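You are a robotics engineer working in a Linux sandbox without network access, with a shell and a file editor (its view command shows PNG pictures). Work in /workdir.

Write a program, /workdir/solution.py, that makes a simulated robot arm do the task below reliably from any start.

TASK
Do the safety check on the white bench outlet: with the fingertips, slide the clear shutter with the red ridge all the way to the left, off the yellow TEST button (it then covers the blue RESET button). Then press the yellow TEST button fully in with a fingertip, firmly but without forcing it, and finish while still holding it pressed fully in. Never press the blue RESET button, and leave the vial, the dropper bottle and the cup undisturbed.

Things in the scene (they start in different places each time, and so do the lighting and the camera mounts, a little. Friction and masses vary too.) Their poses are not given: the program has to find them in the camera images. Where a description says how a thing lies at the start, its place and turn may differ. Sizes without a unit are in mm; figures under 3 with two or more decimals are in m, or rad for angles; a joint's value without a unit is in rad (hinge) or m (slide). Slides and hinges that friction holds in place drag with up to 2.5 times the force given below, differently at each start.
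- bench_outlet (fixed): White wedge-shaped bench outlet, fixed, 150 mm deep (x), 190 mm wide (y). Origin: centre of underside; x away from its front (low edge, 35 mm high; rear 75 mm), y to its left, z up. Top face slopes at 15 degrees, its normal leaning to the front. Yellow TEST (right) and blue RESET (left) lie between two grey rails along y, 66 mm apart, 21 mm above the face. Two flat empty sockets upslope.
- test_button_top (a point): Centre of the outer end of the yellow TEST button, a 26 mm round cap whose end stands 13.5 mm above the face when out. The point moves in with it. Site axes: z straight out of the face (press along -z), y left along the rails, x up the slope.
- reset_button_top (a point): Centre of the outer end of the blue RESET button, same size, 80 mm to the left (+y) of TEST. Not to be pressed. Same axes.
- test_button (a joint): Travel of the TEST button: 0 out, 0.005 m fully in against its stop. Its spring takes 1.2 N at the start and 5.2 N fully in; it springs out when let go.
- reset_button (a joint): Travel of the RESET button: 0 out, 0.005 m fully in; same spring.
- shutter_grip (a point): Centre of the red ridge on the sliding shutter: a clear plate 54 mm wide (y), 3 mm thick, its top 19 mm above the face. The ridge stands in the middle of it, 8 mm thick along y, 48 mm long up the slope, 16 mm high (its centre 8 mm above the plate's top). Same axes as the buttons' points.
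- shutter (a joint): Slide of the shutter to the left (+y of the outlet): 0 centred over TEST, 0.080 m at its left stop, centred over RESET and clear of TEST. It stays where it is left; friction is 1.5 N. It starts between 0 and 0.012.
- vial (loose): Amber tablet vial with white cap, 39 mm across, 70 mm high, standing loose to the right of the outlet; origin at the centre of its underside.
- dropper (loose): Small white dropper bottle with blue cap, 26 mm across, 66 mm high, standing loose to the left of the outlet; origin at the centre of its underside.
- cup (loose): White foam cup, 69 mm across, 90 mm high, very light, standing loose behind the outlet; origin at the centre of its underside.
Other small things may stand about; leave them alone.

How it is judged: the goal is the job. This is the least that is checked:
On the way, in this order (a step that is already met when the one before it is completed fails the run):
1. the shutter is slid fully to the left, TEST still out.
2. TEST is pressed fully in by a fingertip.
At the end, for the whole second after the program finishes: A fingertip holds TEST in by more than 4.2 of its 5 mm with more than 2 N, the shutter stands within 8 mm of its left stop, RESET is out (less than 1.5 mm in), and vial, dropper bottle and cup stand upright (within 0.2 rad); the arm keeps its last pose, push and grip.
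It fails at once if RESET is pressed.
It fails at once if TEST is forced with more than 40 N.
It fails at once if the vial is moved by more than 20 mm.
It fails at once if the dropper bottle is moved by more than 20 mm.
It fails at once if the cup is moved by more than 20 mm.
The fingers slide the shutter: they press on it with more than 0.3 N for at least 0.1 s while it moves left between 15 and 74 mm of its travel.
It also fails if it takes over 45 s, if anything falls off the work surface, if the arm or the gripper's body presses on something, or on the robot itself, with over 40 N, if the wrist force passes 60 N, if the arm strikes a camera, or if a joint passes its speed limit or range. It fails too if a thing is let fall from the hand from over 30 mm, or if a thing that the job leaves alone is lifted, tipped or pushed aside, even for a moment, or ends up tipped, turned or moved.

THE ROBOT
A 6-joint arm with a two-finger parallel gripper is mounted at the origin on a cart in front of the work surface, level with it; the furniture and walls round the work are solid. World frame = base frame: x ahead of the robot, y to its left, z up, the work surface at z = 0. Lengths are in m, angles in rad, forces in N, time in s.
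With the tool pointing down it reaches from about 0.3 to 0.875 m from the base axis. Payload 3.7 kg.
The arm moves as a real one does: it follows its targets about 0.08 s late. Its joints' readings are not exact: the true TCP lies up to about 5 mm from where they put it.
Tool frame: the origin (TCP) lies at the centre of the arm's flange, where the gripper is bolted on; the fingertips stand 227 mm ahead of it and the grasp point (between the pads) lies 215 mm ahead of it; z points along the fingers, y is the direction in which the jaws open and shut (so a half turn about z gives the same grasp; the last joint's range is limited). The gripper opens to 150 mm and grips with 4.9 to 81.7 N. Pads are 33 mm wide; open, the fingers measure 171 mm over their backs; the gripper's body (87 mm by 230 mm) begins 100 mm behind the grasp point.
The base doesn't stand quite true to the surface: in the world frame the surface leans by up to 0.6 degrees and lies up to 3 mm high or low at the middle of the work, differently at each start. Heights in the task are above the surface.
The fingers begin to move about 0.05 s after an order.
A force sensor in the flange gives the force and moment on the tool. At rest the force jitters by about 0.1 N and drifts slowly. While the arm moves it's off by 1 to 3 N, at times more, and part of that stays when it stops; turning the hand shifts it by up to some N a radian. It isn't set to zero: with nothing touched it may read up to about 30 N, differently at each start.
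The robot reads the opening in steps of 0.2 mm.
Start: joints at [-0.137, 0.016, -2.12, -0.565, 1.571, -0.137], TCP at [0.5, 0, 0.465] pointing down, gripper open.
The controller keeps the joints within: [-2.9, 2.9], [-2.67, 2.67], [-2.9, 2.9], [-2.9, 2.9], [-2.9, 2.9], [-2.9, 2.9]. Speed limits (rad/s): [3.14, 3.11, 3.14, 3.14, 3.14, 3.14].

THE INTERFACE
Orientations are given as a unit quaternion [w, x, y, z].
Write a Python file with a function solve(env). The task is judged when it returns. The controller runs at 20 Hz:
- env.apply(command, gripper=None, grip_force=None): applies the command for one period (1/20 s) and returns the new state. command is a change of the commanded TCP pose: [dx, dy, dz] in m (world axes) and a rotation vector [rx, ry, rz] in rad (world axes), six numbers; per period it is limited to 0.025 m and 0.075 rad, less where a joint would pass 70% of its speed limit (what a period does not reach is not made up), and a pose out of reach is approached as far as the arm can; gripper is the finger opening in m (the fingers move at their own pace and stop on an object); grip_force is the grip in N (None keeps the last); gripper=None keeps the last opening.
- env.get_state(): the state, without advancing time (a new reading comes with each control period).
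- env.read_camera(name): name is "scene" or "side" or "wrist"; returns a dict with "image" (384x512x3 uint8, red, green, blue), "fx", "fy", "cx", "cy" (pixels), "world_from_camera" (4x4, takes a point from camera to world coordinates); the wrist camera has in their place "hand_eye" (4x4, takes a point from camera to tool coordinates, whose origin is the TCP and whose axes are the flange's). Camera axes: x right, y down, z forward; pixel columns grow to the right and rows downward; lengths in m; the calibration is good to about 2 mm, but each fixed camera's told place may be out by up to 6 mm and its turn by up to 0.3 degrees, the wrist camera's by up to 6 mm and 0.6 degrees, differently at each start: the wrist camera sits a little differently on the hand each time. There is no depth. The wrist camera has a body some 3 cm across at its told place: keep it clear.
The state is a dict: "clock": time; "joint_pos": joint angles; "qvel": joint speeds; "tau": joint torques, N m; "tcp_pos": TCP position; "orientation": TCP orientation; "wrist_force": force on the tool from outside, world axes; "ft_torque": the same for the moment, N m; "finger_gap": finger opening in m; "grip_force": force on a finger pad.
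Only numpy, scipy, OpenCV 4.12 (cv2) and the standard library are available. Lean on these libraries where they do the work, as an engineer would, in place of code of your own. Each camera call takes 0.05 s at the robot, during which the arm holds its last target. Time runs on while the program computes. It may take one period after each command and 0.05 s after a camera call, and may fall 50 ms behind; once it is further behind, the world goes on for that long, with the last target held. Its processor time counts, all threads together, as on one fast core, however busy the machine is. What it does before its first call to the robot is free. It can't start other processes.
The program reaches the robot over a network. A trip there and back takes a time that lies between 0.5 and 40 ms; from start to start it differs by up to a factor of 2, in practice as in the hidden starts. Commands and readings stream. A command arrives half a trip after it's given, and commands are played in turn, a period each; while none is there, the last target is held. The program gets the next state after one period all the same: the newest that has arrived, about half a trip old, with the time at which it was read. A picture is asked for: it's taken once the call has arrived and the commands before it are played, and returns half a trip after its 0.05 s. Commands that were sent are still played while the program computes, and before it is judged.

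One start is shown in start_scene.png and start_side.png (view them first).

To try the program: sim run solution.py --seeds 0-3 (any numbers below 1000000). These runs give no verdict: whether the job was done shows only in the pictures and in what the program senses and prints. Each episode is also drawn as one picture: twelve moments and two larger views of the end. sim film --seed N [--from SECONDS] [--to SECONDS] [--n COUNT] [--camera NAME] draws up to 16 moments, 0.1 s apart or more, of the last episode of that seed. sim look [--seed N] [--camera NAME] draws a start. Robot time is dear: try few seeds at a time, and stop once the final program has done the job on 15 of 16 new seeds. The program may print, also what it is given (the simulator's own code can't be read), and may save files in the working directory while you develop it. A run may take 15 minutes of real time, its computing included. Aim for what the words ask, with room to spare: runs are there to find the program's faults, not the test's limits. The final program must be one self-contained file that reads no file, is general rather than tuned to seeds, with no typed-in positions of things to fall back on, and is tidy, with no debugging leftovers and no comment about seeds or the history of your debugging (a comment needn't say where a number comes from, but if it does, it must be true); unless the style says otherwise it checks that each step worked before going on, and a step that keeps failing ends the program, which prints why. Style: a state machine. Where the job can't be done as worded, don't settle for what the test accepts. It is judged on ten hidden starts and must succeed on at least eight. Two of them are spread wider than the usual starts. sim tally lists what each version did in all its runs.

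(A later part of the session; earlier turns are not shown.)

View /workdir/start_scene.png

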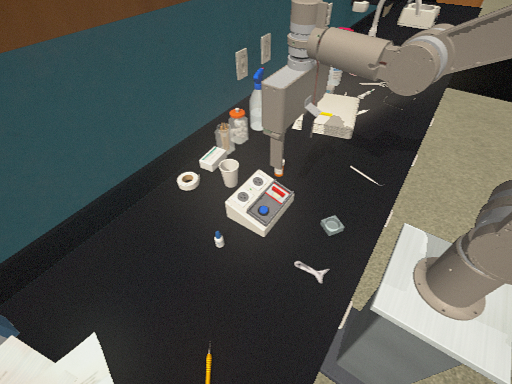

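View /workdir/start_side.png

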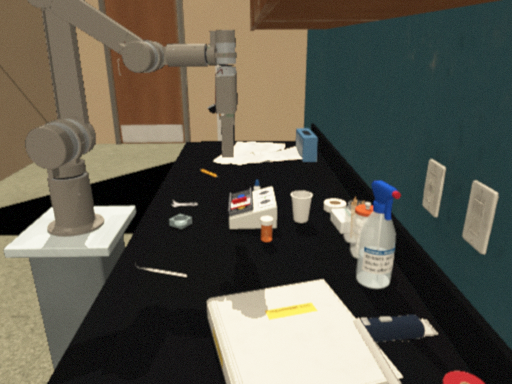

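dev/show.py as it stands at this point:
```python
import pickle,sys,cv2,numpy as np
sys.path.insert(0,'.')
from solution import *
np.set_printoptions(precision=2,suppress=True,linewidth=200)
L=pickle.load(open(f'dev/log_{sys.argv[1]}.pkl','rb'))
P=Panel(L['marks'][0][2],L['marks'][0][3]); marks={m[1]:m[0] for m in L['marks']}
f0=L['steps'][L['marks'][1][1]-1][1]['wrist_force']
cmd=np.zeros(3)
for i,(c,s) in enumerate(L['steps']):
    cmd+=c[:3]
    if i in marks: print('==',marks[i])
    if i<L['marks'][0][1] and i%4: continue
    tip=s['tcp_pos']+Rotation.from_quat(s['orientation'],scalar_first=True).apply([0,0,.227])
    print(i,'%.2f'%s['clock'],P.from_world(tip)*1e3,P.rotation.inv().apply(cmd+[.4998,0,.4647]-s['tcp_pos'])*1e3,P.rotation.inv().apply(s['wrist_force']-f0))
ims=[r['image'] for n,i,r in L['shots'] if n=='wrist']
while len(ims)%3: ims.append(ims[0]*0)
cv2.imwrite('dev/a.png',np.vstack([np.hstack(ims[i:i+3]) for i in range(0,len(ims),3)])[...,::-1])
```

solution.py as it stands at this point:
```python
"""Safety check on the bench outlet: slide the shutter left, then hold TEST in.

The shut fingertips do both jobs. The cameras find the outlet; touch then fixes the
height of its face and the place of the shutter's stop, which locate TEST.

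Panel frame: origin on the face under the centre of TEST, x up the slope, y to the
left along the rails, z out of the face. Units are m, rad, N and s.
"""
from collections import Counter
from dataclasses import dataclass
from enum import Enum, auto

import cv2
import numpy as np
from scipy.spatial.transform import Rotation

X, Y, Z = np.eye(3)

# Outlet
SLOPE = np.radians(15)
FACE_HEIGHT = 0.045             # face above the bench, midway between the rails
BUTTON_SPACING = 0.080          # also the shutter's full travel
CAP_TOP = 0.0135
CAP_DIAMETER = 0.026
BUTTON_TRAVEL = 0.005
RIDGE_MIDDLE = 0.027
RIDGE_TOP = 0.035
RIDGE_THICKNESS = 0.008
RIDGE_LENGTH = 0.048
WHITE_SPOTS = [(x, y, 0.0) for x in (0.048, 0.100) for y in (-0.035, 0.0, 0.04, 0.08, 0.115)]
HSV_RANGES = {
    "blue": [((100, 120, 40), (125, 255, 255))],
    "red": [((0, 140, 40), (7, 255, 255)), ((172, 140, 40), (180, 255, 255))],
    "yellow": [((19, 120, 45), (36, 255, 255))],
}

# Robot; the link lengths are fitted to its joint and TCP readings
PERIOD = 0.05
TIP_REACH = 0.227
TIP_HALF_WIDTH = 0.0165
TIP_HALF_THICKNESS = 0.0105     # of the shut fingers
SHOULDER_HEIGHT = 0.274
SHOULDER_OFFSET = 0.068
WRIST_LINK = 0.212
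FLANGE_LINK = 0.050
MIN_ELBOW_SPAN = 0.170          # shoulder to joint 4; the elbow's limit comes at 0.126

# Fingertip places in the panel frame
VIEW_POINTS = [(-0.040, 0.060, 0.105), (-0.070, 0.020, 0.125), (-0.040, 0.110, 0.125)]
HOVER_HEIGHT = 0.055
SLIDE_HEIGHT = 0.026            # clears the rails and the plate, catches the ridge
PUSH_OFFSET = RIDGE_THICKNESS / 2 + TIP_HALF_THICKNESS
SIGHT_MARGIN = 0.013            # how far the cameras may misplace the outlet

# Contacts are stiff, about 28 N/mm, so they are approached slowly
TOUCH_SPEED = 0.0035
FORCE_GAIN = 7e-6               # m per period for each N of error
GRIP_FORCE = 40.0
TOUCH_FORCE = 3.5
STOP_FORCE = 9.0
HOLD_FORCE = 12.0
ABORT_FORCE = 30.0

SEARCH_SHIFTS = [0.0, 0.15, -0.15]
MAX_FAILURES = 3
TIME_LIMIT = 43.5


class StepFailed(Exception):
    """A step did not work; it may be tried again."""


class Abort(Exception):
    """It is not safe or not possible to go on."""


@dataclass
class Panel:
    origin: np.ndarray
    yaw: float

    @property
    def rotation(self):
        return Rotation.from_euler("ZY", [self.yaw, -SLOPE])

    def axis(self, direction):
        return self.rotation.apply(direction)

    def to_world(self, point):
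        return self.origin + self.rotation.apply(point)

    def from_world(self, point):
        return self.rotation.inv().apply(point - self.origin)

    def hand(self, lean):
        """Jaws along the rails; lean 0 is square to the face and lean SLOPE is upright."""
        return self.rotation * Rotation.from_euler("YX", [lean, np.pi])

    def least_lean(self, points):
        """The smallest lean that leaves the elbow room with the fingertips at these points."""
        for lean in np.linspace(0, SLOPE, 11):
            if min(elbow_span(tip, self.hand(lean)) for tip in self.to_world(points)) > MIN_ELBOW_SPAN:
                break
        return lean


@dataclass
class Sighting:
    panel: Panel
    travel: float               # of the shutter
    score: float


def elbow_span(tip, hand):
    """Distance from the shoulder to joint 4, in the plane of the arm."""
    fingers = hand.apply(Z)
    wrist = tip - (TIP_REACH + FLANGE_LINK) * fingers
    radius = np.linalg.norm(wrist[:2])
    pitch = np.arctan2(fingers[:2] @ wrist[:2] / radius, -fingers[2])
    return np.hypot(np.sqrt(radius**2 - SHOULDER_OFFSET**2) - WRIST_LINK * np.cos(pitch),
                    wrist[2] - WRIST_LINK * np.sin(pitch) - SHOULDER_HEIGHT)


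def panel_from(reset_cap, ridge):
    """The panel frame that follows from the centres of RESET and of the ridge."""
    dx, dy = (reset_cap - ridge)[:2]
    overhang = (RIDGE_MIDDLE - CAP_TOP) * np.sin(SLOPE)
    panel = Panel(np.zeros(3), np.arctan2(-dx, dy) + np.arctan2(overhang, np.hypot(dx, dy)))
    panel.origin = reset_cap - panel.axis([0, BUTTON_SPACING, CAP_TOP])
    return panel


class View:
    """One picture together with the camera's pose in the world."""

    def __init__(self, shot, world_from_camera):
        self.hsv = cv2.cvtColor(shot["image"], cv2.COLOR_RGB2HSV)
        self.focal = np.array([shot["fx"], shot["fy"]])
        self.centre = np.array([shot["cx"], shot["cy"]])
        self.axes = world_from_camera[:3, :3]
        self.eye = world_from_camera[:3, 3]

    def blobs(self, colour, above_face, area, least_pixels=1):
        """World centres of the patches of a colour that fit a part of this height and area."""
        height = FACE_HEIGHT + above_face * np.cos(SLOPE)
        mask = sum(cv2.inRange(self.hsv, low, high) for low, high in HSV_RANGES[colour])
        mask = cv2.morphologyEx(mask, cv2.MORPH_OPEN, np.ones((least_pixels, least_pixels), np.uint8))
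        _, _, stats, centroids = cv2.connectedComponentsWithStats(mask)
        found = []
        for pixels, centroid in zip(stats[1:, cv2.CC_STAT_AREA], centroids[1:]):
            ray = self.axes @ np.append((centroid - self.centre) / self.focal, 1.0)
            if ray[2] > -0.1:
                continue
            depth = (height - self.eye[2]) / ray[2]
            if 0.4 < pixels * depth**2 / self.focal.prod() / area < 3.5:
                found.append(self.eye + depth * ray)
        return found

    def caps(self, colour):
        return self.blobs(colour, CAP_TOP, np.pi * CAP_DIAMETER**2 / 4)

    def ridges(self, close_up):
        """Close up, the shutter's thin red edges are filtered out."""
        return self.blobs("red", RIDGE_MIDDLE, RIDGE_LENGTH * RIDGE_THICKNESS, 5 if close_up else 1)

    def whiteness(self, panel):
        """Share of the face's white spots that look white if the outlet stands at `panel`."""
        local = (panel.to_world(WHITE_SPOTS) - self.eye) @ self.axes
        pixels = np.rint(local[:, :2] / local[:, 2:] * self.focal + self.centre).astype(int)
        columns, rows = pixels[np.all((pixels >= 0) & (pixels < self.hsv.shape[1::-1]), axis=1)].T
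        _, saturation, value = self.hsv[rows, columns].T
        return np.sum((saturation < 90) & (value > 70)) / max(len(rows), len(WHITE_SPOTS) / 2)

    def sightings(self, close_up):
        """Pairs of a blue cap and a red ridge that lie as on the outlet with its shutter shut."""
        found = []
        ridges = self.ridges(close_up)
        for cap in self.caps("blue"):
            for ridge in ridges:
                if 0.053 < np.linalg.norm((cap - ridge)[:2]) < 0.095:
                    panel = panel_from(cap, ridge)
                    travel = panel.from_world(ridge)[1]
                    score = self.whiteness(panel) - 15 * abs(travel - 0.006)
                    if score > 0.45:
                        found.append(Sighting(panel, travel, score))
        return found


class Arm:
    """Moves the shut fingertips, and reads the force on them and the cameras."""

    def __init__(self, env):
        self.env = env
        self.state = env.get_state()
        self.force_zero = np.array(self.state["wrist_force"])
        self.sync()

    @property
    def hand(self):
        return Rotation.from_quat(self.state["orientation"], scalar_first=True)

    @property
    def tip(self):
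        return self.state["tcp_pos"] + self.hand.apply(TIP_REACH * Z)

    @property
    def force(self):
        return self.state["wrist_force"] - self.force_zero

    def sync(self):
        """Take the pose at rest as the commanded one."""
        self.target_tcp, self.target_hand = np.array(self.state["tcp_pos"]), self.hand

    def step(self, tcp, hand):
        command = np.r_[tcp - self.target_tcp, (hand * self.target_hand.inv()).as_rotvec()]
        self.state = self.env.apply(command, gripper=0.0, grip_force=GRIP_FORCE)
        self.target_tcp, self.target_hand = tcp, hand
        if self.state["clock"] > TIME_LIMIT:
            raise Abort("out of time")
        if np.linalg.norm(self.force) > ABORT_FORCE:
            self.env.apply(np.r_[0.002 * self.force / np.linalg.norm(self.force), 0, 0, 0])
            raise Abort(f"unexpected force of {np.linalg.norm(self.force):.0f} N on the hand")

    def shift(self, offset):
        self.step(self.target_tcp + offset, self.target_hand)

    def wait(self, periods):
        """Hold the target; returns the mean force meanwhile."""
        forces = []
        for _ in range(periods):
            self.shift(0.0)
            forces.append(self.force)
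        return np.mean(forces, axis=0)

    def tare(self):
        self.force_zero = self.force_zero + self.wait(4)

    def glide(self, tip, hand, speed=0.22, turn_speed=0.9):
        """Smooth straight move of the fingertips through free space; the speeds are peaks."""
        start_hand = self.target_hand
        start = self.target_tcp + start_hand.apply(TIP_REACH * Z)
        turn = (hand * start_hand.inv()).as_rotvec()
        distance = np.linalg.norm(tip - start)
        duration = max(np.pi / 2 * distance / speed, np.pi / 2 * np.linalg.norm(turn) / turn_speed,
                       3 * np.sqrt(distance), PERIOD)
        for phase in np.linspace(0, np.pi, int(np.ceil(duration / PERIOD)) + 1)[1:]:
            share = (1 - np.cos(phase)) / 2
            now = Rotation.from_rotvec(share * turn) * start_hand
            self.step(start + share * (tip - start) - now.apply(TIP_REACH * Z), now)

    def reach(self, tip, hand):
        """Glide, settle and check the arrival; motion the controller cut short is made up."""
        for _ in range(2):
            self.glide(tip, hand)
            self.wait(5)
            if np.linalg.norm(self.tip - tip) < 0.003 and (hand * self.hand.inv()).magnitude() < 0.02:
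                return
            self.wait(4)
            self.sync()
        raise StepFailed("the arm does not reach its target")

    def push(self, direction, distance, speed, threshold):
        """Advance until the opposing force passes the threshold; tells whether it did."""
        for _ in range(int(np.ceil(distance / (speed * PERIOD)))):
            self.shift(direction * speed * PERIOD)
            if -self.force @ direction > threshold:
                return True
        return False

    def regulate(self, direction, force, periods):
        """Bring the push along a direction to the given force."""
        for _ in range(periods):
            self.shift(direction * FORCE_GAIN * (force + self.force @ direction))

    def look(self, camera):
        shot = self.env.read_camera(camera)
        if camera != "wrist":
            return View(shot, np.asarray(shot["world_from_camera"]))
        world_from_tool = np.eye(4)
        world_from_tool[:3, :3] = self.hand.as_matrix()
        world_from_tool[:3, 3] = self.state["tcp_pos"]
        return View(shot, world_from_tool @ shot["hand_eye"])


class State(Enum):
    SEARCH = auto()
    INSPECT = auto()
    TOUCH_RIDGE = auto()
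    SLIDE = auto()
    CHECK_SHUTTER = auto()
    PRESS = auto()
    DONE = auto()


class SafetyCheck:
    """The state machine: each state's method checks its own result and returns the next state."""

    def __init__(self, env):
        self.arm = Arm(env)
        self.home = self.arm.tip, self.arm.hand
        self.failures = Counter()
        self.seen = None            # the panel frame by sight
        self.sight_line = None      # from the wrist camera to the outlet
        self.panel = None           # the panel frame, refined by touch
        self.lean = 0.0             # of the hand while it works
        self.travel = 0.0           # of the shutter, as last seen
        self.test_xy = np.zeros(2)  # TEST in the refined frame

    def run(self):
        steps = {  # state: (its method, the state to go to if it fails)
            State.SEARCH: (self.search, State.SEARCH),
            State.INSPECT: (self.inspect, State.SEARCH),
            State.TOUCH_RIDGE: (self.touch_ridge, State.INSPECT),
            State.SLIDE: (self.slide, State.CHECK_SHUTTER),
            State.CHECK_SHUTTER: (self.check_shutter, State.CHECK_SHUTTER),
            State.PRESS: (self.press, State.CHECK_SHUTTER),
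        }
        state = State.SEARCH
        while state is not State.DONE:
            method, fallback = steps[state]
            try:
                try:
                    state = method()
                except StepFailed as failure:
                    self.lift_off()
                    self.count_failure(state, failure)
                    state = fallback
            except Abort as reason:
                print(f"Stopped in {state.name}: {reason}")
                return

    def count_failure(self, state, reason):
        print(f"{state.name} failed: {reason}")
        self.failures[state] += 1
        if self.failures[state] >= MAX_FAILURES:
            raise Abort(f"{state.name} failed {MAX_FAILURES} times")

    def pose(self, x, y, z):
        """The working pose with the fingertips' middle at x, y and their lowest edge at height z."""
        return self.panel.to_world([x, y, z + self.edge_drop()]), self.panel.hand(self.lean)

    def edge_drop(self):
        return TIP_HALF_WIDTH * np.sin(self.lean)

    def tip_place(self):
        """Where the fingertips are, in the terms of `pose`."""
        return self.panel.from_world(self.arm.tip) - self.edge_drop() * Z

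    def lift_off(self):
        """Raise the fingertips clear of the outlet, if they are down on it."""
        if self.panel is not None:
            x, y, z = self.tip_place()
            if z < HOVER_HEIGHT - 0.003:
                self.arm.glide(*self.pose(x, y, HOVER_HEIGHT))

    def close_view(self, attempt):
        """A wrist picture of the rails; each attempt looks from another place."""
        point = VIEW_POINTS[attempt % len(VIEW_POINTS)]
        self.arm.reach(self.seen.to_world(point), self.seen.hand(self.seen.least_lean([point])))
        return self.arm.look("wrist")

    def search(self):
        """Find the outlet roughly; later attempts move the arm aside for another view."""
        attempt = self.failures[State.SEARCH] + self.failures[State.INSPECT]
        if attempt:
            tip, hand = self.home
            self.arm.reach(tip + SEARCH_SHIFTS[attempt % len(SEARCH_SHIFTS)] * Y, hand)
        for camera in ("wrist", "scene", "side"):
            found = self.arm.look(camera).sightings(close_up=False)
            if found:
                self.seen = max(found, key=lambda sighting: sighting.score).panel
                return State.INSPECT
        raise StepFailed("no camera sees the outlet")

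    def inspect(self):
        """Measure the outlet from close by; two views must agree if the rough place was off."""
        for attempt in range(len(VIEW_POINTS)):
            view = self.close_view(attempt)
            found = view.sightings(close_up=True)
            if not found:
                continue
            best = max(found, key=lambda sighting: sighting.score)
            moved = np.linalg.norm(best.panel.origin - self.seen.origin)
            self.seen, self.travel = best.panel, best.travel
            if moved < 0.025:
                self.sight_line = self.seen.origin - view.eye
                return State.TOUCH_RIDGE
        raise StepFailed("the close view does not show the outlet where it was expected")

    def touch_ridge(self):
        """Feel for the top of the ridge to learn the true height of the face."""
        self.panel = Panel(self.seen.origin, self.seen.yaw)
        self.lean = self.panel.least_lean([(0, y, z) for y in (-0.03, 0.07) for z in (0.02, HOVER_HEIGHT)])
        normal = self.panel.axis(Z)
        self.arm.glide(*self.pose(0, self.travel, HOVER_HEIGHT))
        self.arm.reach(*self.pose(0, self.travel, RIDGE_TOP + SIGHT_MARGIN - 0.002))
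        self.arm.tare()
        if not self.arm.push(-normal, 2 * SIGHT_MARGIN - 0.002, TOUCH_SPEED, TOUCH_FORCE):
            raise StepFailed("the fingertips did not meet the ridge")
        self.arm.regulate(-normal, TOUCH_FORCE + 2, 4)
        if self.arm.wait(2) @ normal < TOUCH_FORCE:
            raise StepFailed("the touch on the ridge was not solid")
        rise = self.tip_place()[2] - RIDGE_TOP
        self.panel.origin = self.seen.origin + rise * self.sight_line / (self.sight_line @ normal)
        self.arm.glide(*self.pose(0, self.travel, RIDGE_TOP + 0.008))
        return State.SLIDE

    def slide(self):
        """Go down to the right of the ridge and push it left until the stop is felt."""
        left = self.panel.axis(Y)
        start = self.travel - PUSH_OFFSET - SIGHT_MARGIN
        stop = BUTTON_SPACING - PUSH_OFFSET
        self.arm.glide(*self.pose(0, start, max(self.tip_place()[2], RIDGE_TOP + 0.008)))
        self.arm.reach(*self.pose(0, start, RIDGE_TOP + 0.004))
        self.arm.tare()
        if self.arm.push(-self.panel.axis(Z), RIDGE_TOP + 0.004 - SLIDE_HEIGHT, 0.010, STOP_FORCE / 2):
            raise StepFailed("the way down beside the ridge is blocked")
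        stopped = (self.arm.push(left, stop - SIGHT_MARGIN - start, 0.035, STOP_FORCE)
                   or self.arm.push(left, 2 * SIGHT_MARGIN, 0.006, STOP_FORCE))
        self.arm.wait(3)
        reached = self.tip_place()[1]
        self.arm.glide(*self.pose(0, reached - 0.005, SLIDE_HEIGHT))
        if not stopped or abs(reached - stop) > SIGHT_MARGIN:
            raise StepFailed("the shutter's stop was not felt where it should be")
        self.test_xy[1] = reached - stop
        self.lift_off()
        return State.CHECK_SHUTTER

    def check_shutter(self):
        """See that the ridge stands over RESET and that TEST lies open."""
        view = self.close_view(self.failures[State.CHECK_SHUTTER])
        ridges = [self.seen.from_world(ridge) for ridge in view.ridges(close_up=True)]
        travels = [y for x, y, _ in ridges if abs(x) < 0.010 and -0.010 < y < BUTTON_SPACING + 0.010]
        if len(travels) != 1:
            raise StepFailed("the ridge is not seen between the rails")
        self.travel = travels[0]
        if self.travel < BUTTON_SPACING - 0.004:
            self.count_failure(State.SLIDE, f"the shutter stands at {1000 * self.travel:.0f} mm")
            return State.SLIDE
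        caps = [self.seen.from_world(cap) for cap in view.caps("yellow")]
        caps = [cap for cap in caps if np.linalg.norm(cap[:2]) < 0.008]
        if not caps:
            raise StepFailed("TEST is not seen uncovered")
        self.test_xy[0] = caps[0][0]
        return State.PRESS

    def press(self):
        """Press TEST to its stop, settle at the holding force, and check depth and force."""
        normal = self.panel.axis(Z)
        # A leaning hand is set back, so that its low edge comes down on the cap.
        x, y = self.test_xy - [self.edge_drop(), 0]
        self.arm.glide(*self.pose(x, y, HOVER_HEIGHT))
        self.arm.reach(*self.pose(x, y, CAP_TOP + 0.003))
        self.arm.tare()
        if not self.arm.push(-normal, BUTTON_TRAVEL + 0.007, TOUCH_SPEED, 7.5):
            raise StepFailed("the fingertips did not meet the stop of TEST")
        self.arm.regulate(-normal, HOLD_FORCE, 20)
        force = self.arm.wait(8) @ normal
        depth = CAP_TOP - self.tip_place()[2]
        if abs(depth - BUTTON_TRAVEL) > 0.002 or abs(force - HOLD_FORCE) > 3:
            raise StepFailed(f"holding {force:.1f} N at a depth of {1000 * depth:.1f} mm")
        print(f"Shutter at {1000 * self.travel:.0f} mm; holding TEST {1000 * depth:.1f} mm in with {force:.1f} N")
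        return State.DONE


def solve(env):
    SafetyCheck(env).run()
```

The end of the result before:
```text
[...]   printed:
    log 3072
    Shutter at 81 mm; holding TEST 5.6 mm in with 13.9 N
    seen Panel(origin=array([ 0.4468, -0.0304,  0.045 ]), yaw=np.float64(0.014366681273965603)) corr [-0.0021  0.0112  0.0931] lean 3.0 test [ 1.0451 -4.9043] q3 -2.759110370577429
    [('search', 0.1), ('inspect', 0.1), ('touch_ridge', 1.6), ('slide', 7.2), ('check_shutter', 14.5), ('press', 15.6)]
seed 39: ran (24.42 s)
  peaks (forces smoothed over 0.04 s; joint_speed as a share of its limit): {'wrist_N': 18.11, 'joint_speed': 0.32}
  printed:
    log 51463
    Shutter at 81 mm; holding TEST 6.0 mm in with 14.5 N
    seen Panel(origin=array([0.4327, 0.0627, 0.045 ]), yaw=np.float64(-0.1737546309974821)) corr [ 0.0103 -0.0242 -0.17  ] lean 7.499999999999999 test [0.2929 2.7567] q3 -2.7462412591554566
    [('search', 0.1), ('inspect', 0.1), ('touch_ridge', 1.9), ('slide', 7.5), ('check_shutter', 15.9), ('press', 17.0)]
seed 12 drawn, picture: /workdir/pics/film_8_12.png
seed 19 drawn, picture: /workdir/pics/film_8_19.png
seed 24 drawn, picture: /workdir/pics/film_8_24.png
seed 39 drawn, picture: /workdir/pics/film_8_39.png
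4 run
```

```bash
cd /workdir; cat > dev/show.py <<'E'
import pickle,sys,cv2,numpy as np
sys.path.insert(0,'.')
from solution import *
import matplotlib; matplotlib.use('Agg'); import matplotlib.pyplot as plt
tags=sys.argv[1:]
fig,ax=plt.subplots(len(tags),2,figsize=(18,3.5*len(tags)),squeeze=False);rows=[]
for k,t in enumerate(tags):
    L=pickle.load(open(f'dev/log_{t}.pkl','rb'));P=Panel(*L['panel'][:2])
    S=[s for c,s in L['steps']];T=[s['clock'] for s in S]
    tip=np.array([P.from_world(s['tcp_pos']+Rotation.from_quat(s['orientation'],scalar_first=True).apply([0,0,.227])) for s in S])*1e3
    F=P.rotation.inv().apply(np.array([s['wrist_force'] for s in S])-S[70]['wrist_force'])
    ax[k,0].plot(T,tip);ax[k,0].set_ylim(-45,80);ax[k,0].grid();ax[k,1].plot(T,F);ax[k,1].grid()
    rows.append(np.hstack([r['image'] for n,i,r in L['shots'] if n=='wrist'][-3:]))
plt.tight_layout();plt.savefig('dev/b.png',dpi=90);cv2.imwrite('dev/a.png',np.vstack(rows)[...,::-1])
E
python3 dev/show.py 24091 20876 3072 51463
```

View /workdir/dev/a.png

View /workdir/dev/b.png

View /workdir/pics/film_8_39.png

```text
Traceback (most recent call last):
  File "/workdir/dev/show.py", line 4, in <module>
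    import matplotlib; matplotlib.use('Agg'); import matplotlib.pyplot as plt
    ^^^^^^^^^^^^^^^^^
ModuleNotFoundError: No module named 'matplotlib'
```

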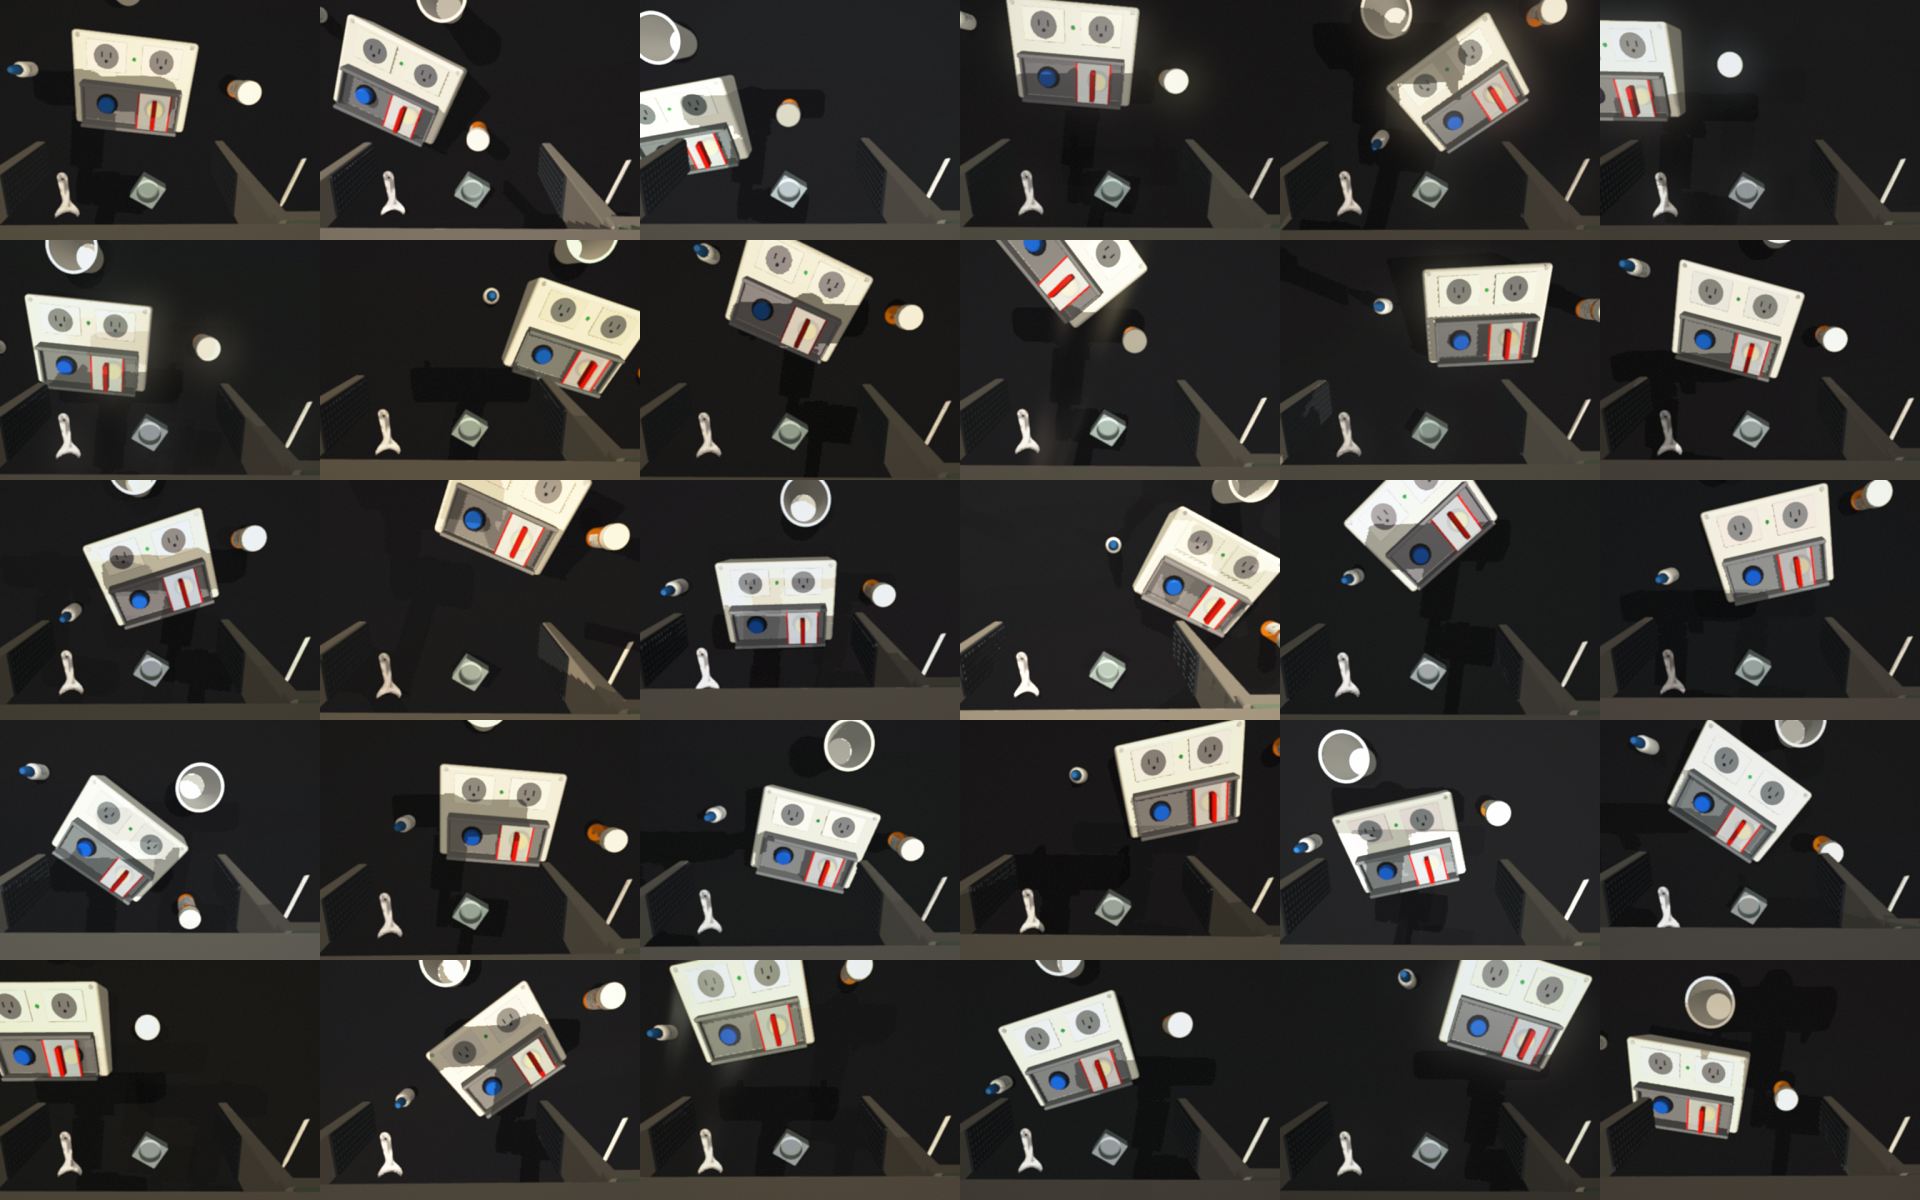

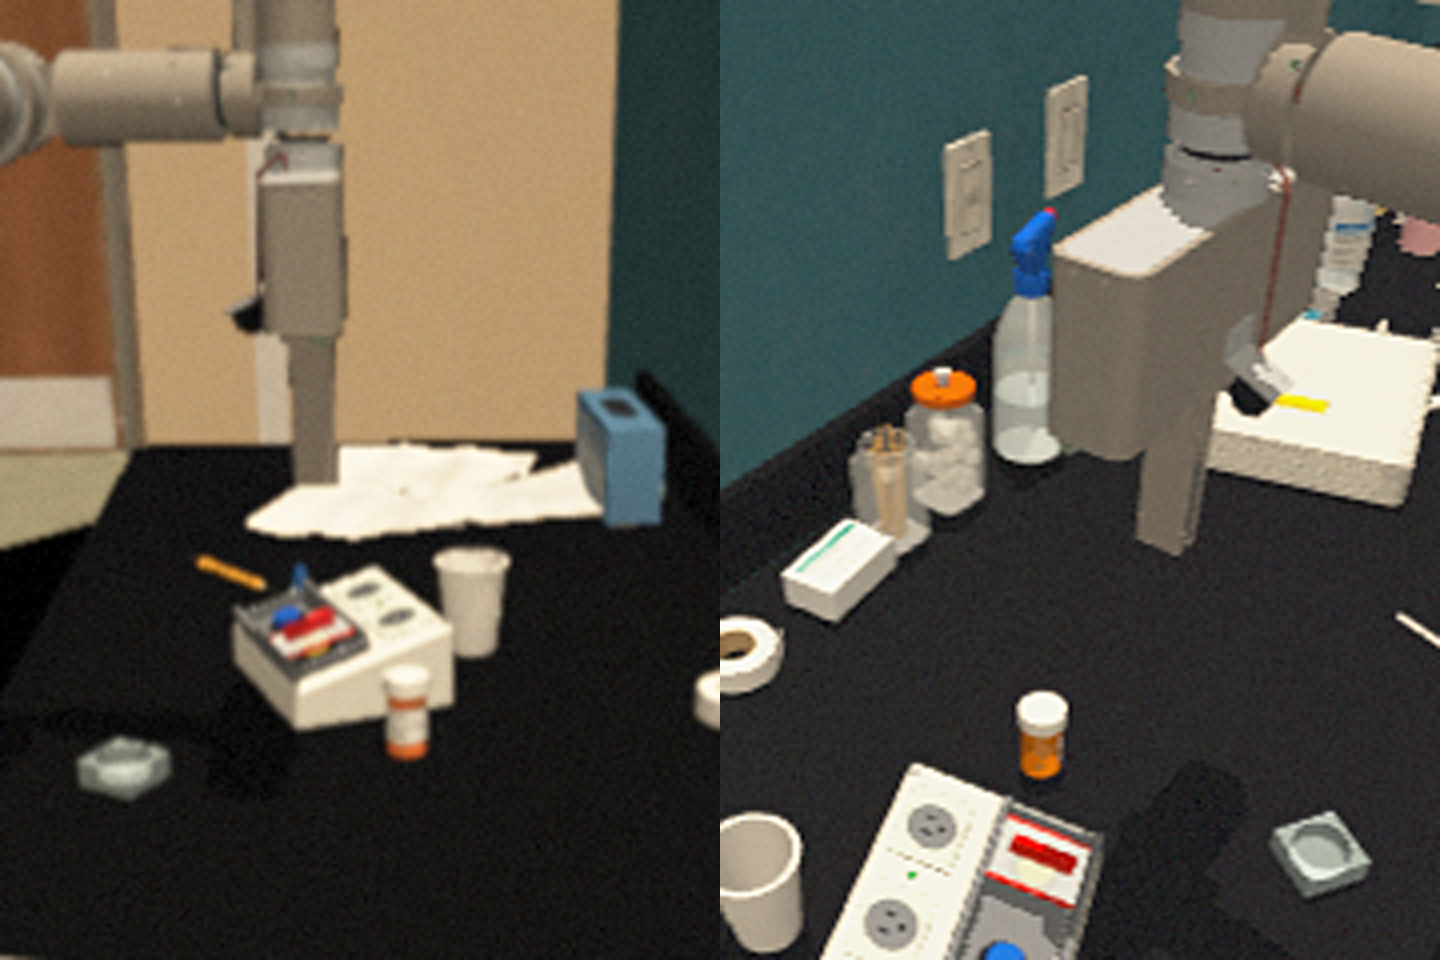

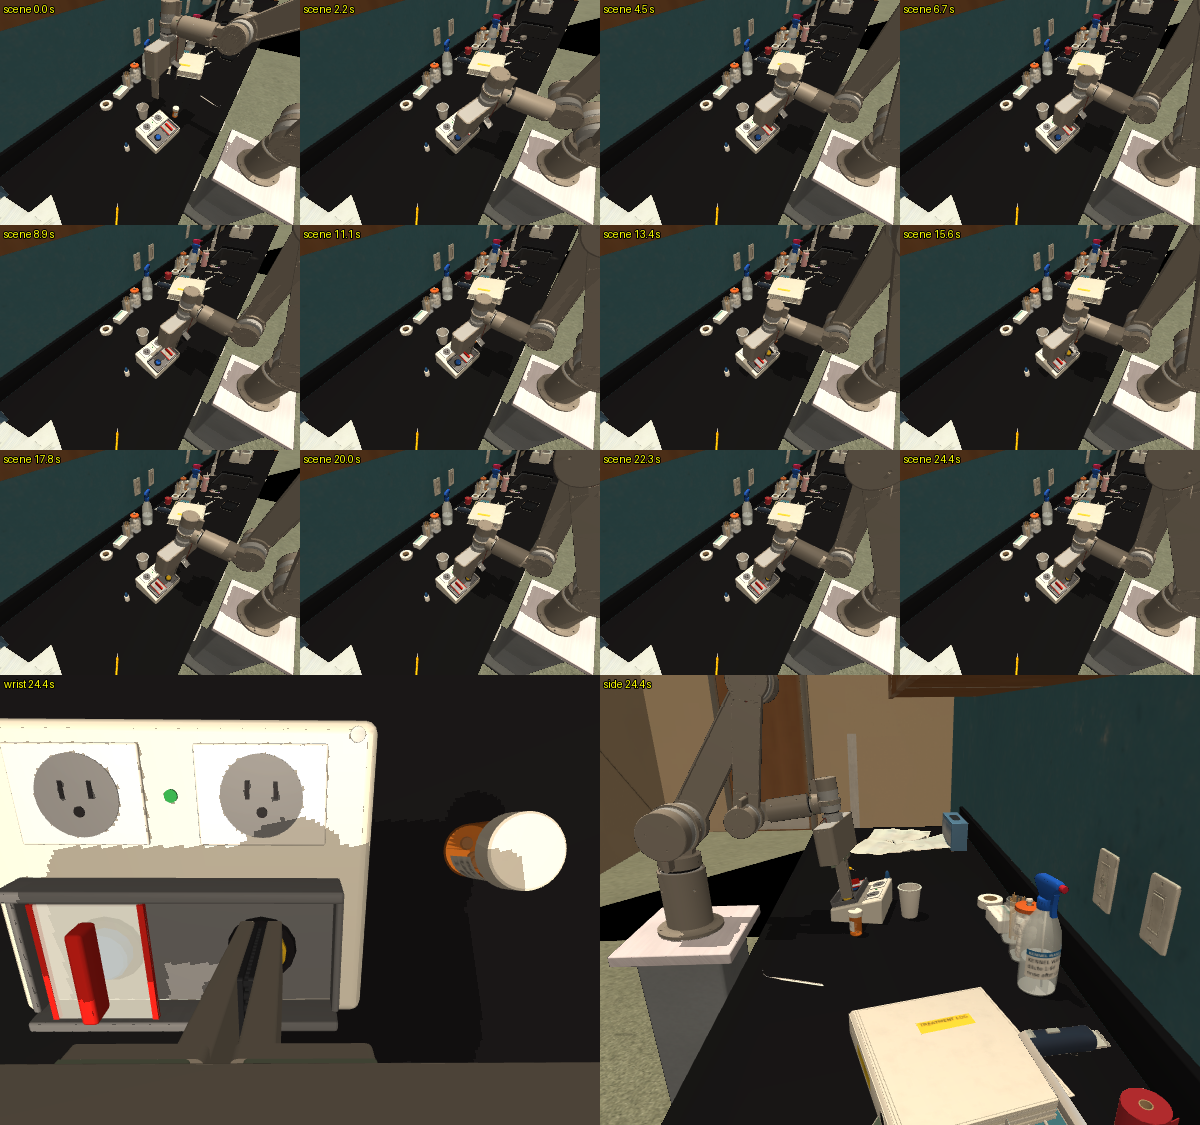

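```bash
cd /workdir; cat > dev/show.py <<'E'
import pickle,sys,cv2,numpy as np
sys.path.insert(0,'.')
from solution import *
tags=sys.argv[1:];rows=[];plots=[]
def plot(T,V,lo,hi,step):
    im=np.full((300,900,3),255,np.uint8);yy=lambda v:np.int32(299-(v-lo)/(hi-lo)*299)
    for g in np.arange(lo,hi,step):
        cv2.line(im,(0,int(yy(g))),(899,int(yy(g))),(215,)*3);cv2.putText(im,'%d'%g,(0,int(yy(g))),0,.35,(0,0,0))
    for j,c in enumerate([(0,0,220),(0,150,0),(220,0,0)]): cv2.polylines(im,[np.c_[np.int32(np.array(T)/T[-1]*890),yy(V[:,j])]],False,c,1,cv2.LINE_AA)
    return im
for k,t in enumerate(tags):
    L=pickle.load(open(f'dev/log_{t}.pkl','rb'));P=Panel(*L['panel'][:2])
    S=[s for c,s in L['steps']];T=[s['clock'] for s in S]
    tip=np.array([P.from_world(s['tcp_pos']+Rotation.from_quat(s['orientation'],scalar_first=True).apply([0,0,.227])) for s in S])*1e3
    F=P.rotation.inv().apply(np.array([s['wrist_force'] for s in S])-S[70]['wrist_force'])
    plots.append(np.hstack([plot(T,tip,-40,80,10),plot(T,F,-15,20,5)]))
    rows.append(np.hstack([r['image'] for n,i,r in L['shots'] if n=='wrist'][-3:]))
cv2.imwrite('dev/b.png',np.vstack(plots));cv2.imwrite('dev/a.png',np.vstack(rows)[...,::-1])
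E
python3 dev/show.py 24091 20876 3072 51463
```

View /workdir/dev/a.png

View /workdir/dev/b.png

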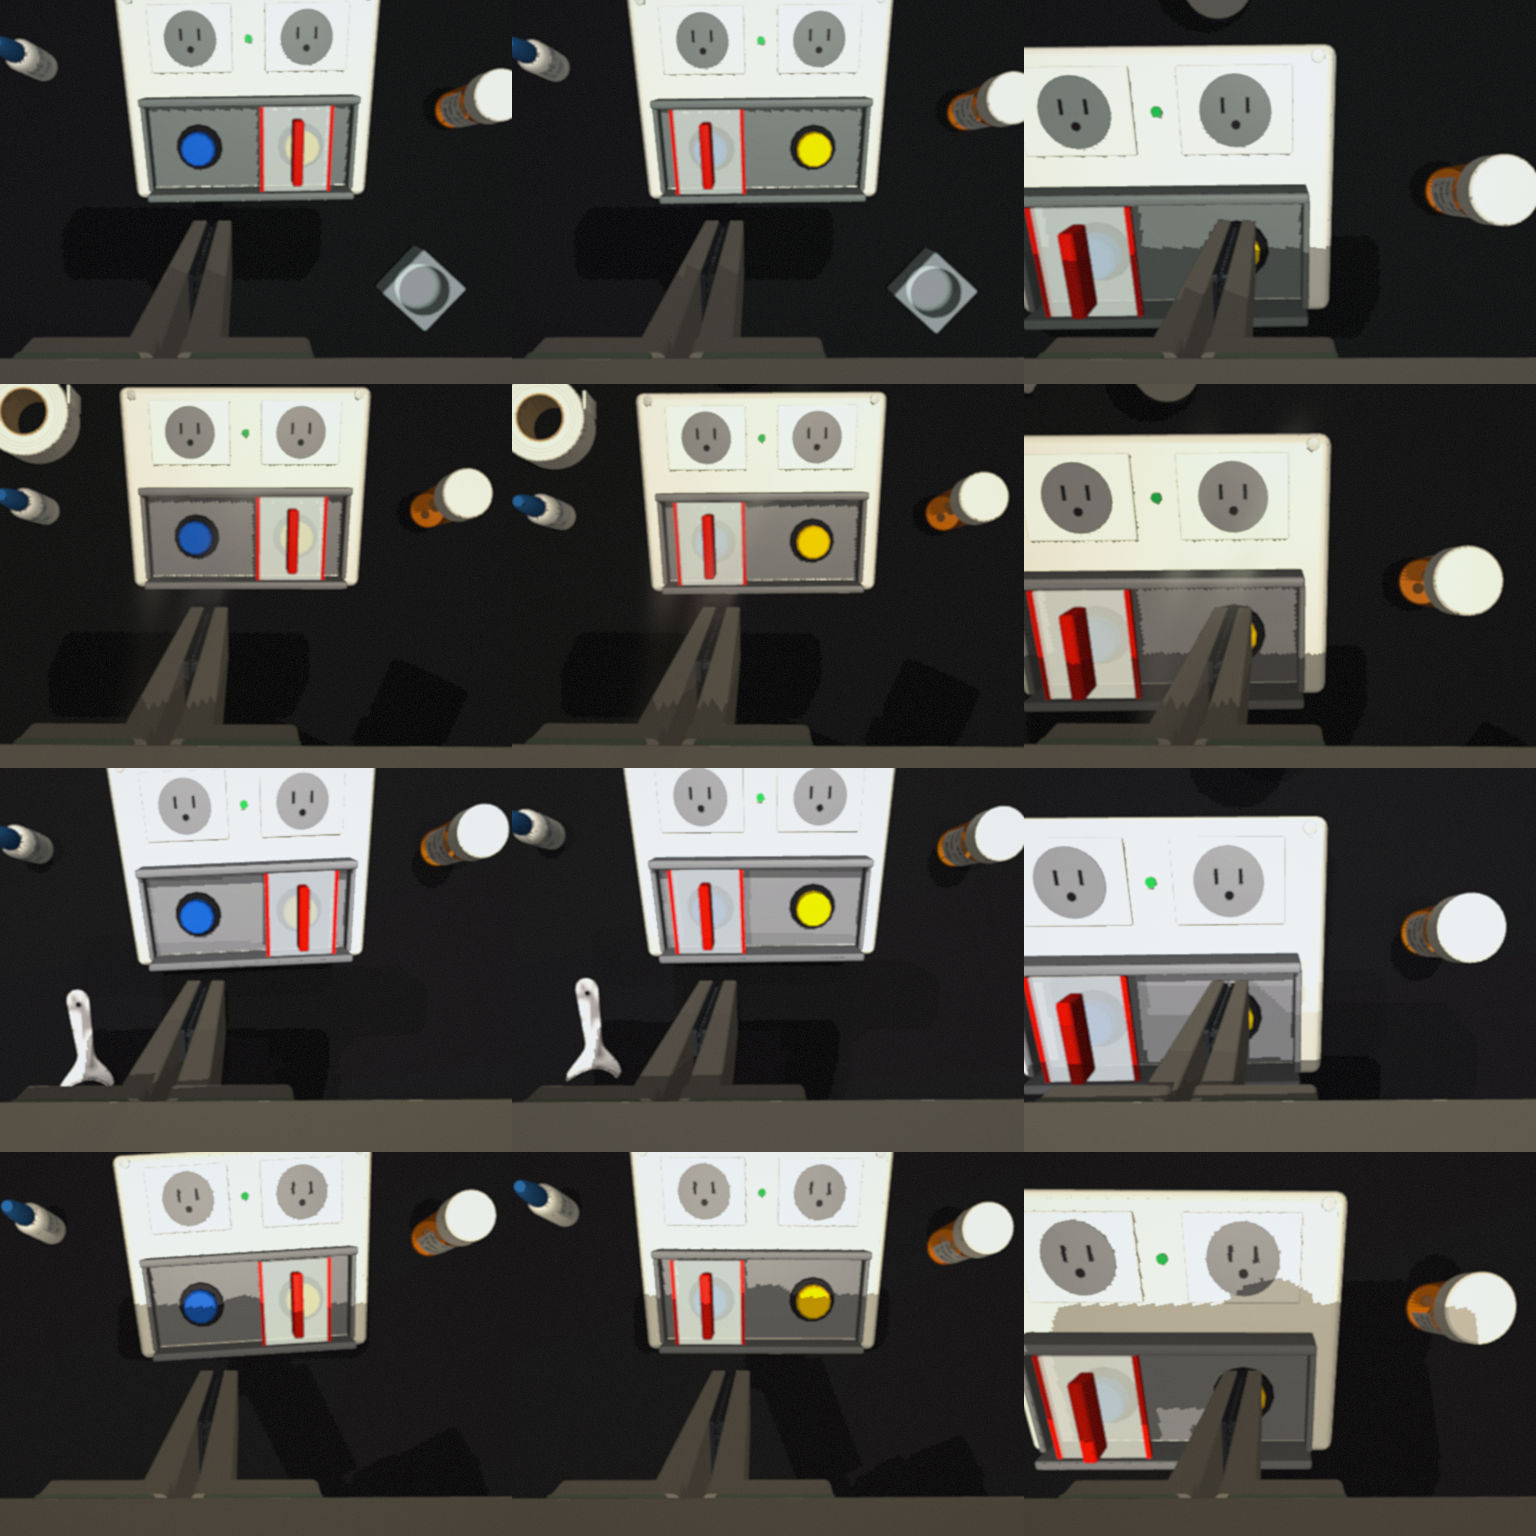

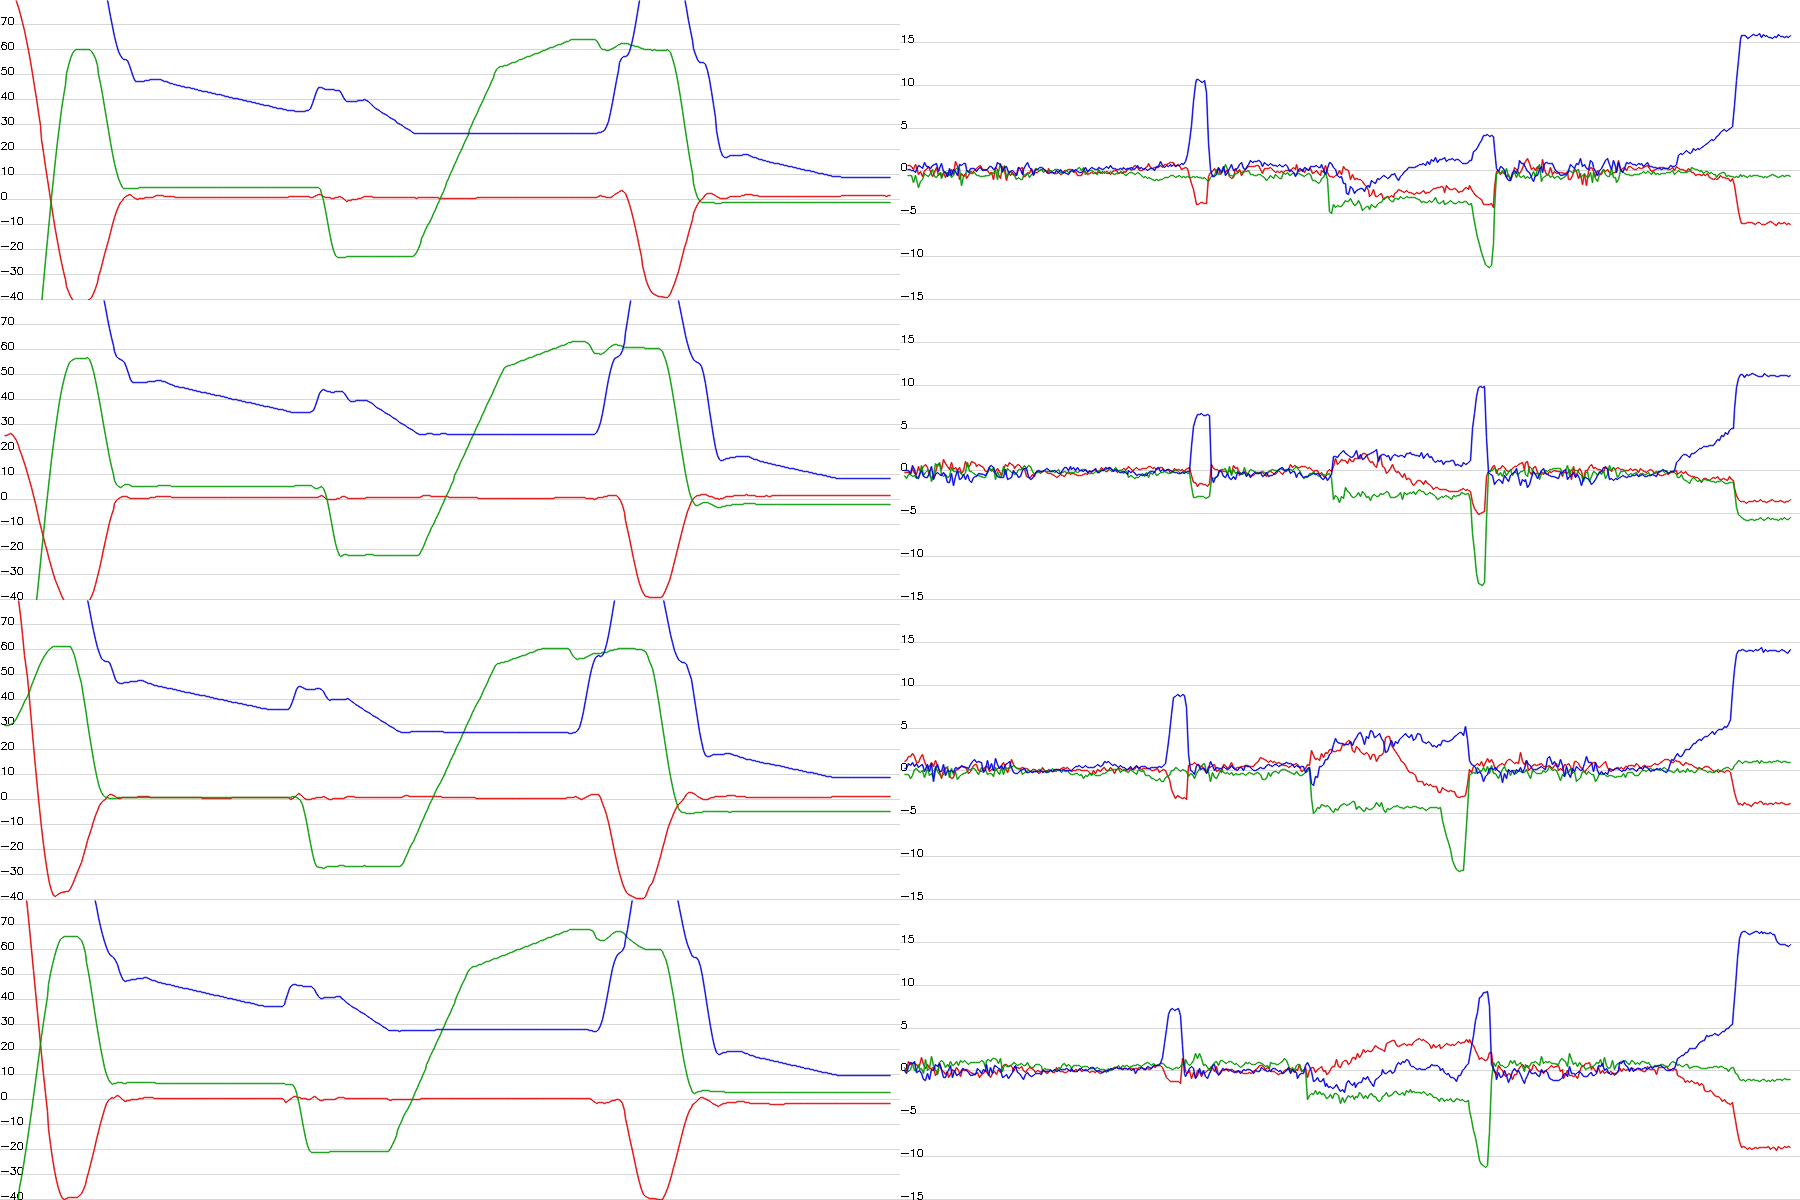

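```bash
cd /workdir; python3 - <<'E'
s=open('solution.py').read()
def rep(a,b):
    global s
    assert s.count(a)==1,a
    s=s.replace(a,b)
rep('''    def regulate(self, direction, force, periods):
        """Bring the push along a direction to the given force."""
        for _ in range(periods):
            self.shift(direction * FORCE_GAIN * (force + self.force @ direction))
''','''    def firm_up(self, direction, force, periods):
        """Creep forward for as long as the push is weaker than the given force."""
        for _ in range(periods):
            self.shift(direction * FORCE_GAIN * max(force + self.force @ direction, 0.0))
''')
rep("self.arm.regulate(-normal, TOUCH_FORCE + 2, 4)","self.arm.firm_up(-normal, TOUCH_FORCE + 2, 4)")
rep('''    @property
    def force(self):''','''    @property
    def target_tip(self):
        return self.target_tcp + self.target_hand.apply(TIP_REACH * Z)

    @property
    def force(self):''')
rep('''        start_hand = self.target_hand
        start = self.target_tcp + start_hand.apply(TIP_REACH * Z)
''','''        start, start_hand = self.target_tip, self.target_hand
''')
rep('''            x, y, z = self.tip_place()
            if z < HOVER_HEIGHT - 0.003:''','''            x, y, z = self.panel.from_world(self.arm.target_tip)
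            if z < HOVER_HEIGHT - 0.003:''')
rep('''        stopped = (self.arm.push(left, stop - SIGHT_MARGIN - start, 0.035, STOP_FORCE)
                   or self.arm.push(left, 2 * SIGHT_MARGIN, 0.006, STOP_FORCE))
        self.arm.wait(3)
        reached''','''        if not self.arm.push(left, stop - SIGHT_MARGIN - start, 0.035, STOP_FORCE):
            self.arm.push(left, 2 * SIGHT_MARGIN, 0.006, STOP_FORCE)
        stopped = -self.arm.wait(4) @ left > STOP_FORCE - 1.5
        reached''')
rep("if self.travel < BUTTON_SPACING - 0.004:","if self.travel < BUTTON_SPACING - 0.003:")
rep('''TOUCH_SPEED, 7.5):''','''TOUCH_SPEED, BOTTOM_FORCE):''')
rep('''        self.arm.regulate(-normal, HOLD_FORCE, 20)
''','''        self.arm.wait(3)
        self.arm.firm_up(-normal, HOLD_FORCE, 16)
''')
rep('''        if abs(depth - BUTTON_TRAVEL) > 0.002 or abs(force - HOLD_FORCE) > 3:
''','''        # A low edge that overhangs the cap reads deeper than the button is.
        fully_in = -0.001 < depth - BUTTON_TRAVEL < 0.002 + self.edge_drop()
        if not fully_in or not HOLD_BAND[0] < force < HOLD_BAND[1]:
''')
rep('''STOP_FORCE = 9.0
HOLD_FORCE = 12.0
''','''STOP_FORCE = 9.0                # the shutter drags with up to 3.75 N
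BOTTOM_FORCE = 7.5              # the spring of TEST takes up to 5.2 N
HOLD_FORCE = 12.0
HOLD_BAND = (9.0, 22.0)
''')
rep("for each N of error","for each N that is lacking")
rep("from close by; two views must agree if the rough place was off.","from close by, and look again if it is far from where it was expected.")
open('solution.py','w').write(s)
E
(cat solution.py; echo "MIN_ELBOW_SPAN=0.5"; cat dev/wrap.py) > dev/run_upright.py
(cat solution.py; cat <<'E'
_search=SafetyCheck.search; _push=Arm.push; hit=Counter()
def search(self):
    if not hit['s']:
        hit['s']=1; raise StepFailed('injected')
    return _search(self)
def push(self,d,dist,speed,th):
    if speed==0.035 and not hit['p']:
        hit['p']=1; _push(self,d,dist/2,speed,th); return True
    return _push(self,d,dist,speed,th)
_caps=View.caps
def caps(self,c):
    if c=='yellow' and not hit['y']:
        hit['y']=1; return []
    return _caps(self,c)
SafetyCheck.search=search; Arm.push=push; View.caps=caps
E
cat dev/wrap.py) > dev/run_faults.py
sim run dev/run_upright.py --seeds 24,28; sim run dev/run_faults.py --seeds 26
```

```text
seed 24: ran (23.46 s)
  peaks (forces smoothed over 0.04 s; joint_speed as a share of its limit): {'wrist_N': 13.06, 'joint_speed': 0.2}
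  printed:
    log 3072
    Shutter at 81 mm; holding TEST 7.7 mm in with 12.7 N
    seen Panel(origin=array([ 0.4471, -0.0307,  0.045 ]), yaw=np.float64(0.008632593829728342)) corr [-0.0189 -0.0342 -0.2763] lean 14.999999999999998 test [ 1.3267 -4.5212] q3 -2.6064259134743892
    [('search', 0.1), ('inspect', 0.1), ('touch_ridge', 1.6), ('slide', 7.3), ('check_shutter', 14.5), ('press', 15.6)]
seed 28: ran (23.42 s)
  peaks (forces smoothed over 0.04 s; joint_speed as a share of its limit): {'wrist_N': 19.97, 'joint_speed': 0.38}
  printed:
    log 39854
    Shutter at 81 mm; holding TEST 7.2 mm in with 12.0 N
    seen Panel(origin=array([0.4259, 0.0316, 0.045 ]), yaw=np.float64(-0.6767783826644864)) corr [0.2382 0.1253 1.7804] lean 14.999999999999998 test [ 1.1788 -0.9652] q3 -2.643274711203357
    [('search', 0.1), ('inspect', 0.1), ('touch_ridge', 1.7), ('slide', 6.8), ('check_shutter', 14.6), ('press', 15.7)]
seed 24 drawn, picture: /workdir/pics/film_10_24.png
seed 28 drawn, picture: /workdir/pics/film_10_28.png
2 run
seed 26: ran (33.25 s)
  peaks (forces smoothed over 0.04 s; joint_speed as a share of its limit): {'wrist_N': 15.6, 'joint_speed': 0.36}
  printed:
    log 23488
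    SEARCH failed: injected
    SLIDE failed: the shutter's stop was not felt where it should be
    SLIDE failed: the shutter stands at 32 mm
    CHECK_SHUTTER failed: TEST is not seen uncovered
    Shutter at 81 mm; holding TEST 5.0 mm in with 13.6 N
    seen Panel(origin=array([ 0.6178, -0.056 ,  0.045 ]), yaw=np.float64(0.7164456836986065)) corr [ 0.679  -0.1237 -3.9375] lean 0.0 test [-0.0412 -1.1959] q3 -2.396101375198631
    [('search', 0.0), ('search', 0.0), ('inspect', 1.6), ('touch_ridge', 3.5), ('slide', 10.3), ('check_shutter', 14.8), ('slide', 16.0), ('check_shutter', 23.8), ('check_shutter', 25.0), ('press', 26.0)]
seed 26 drawn, picture: /workdir/pics/film_11_26.png
1 run
```

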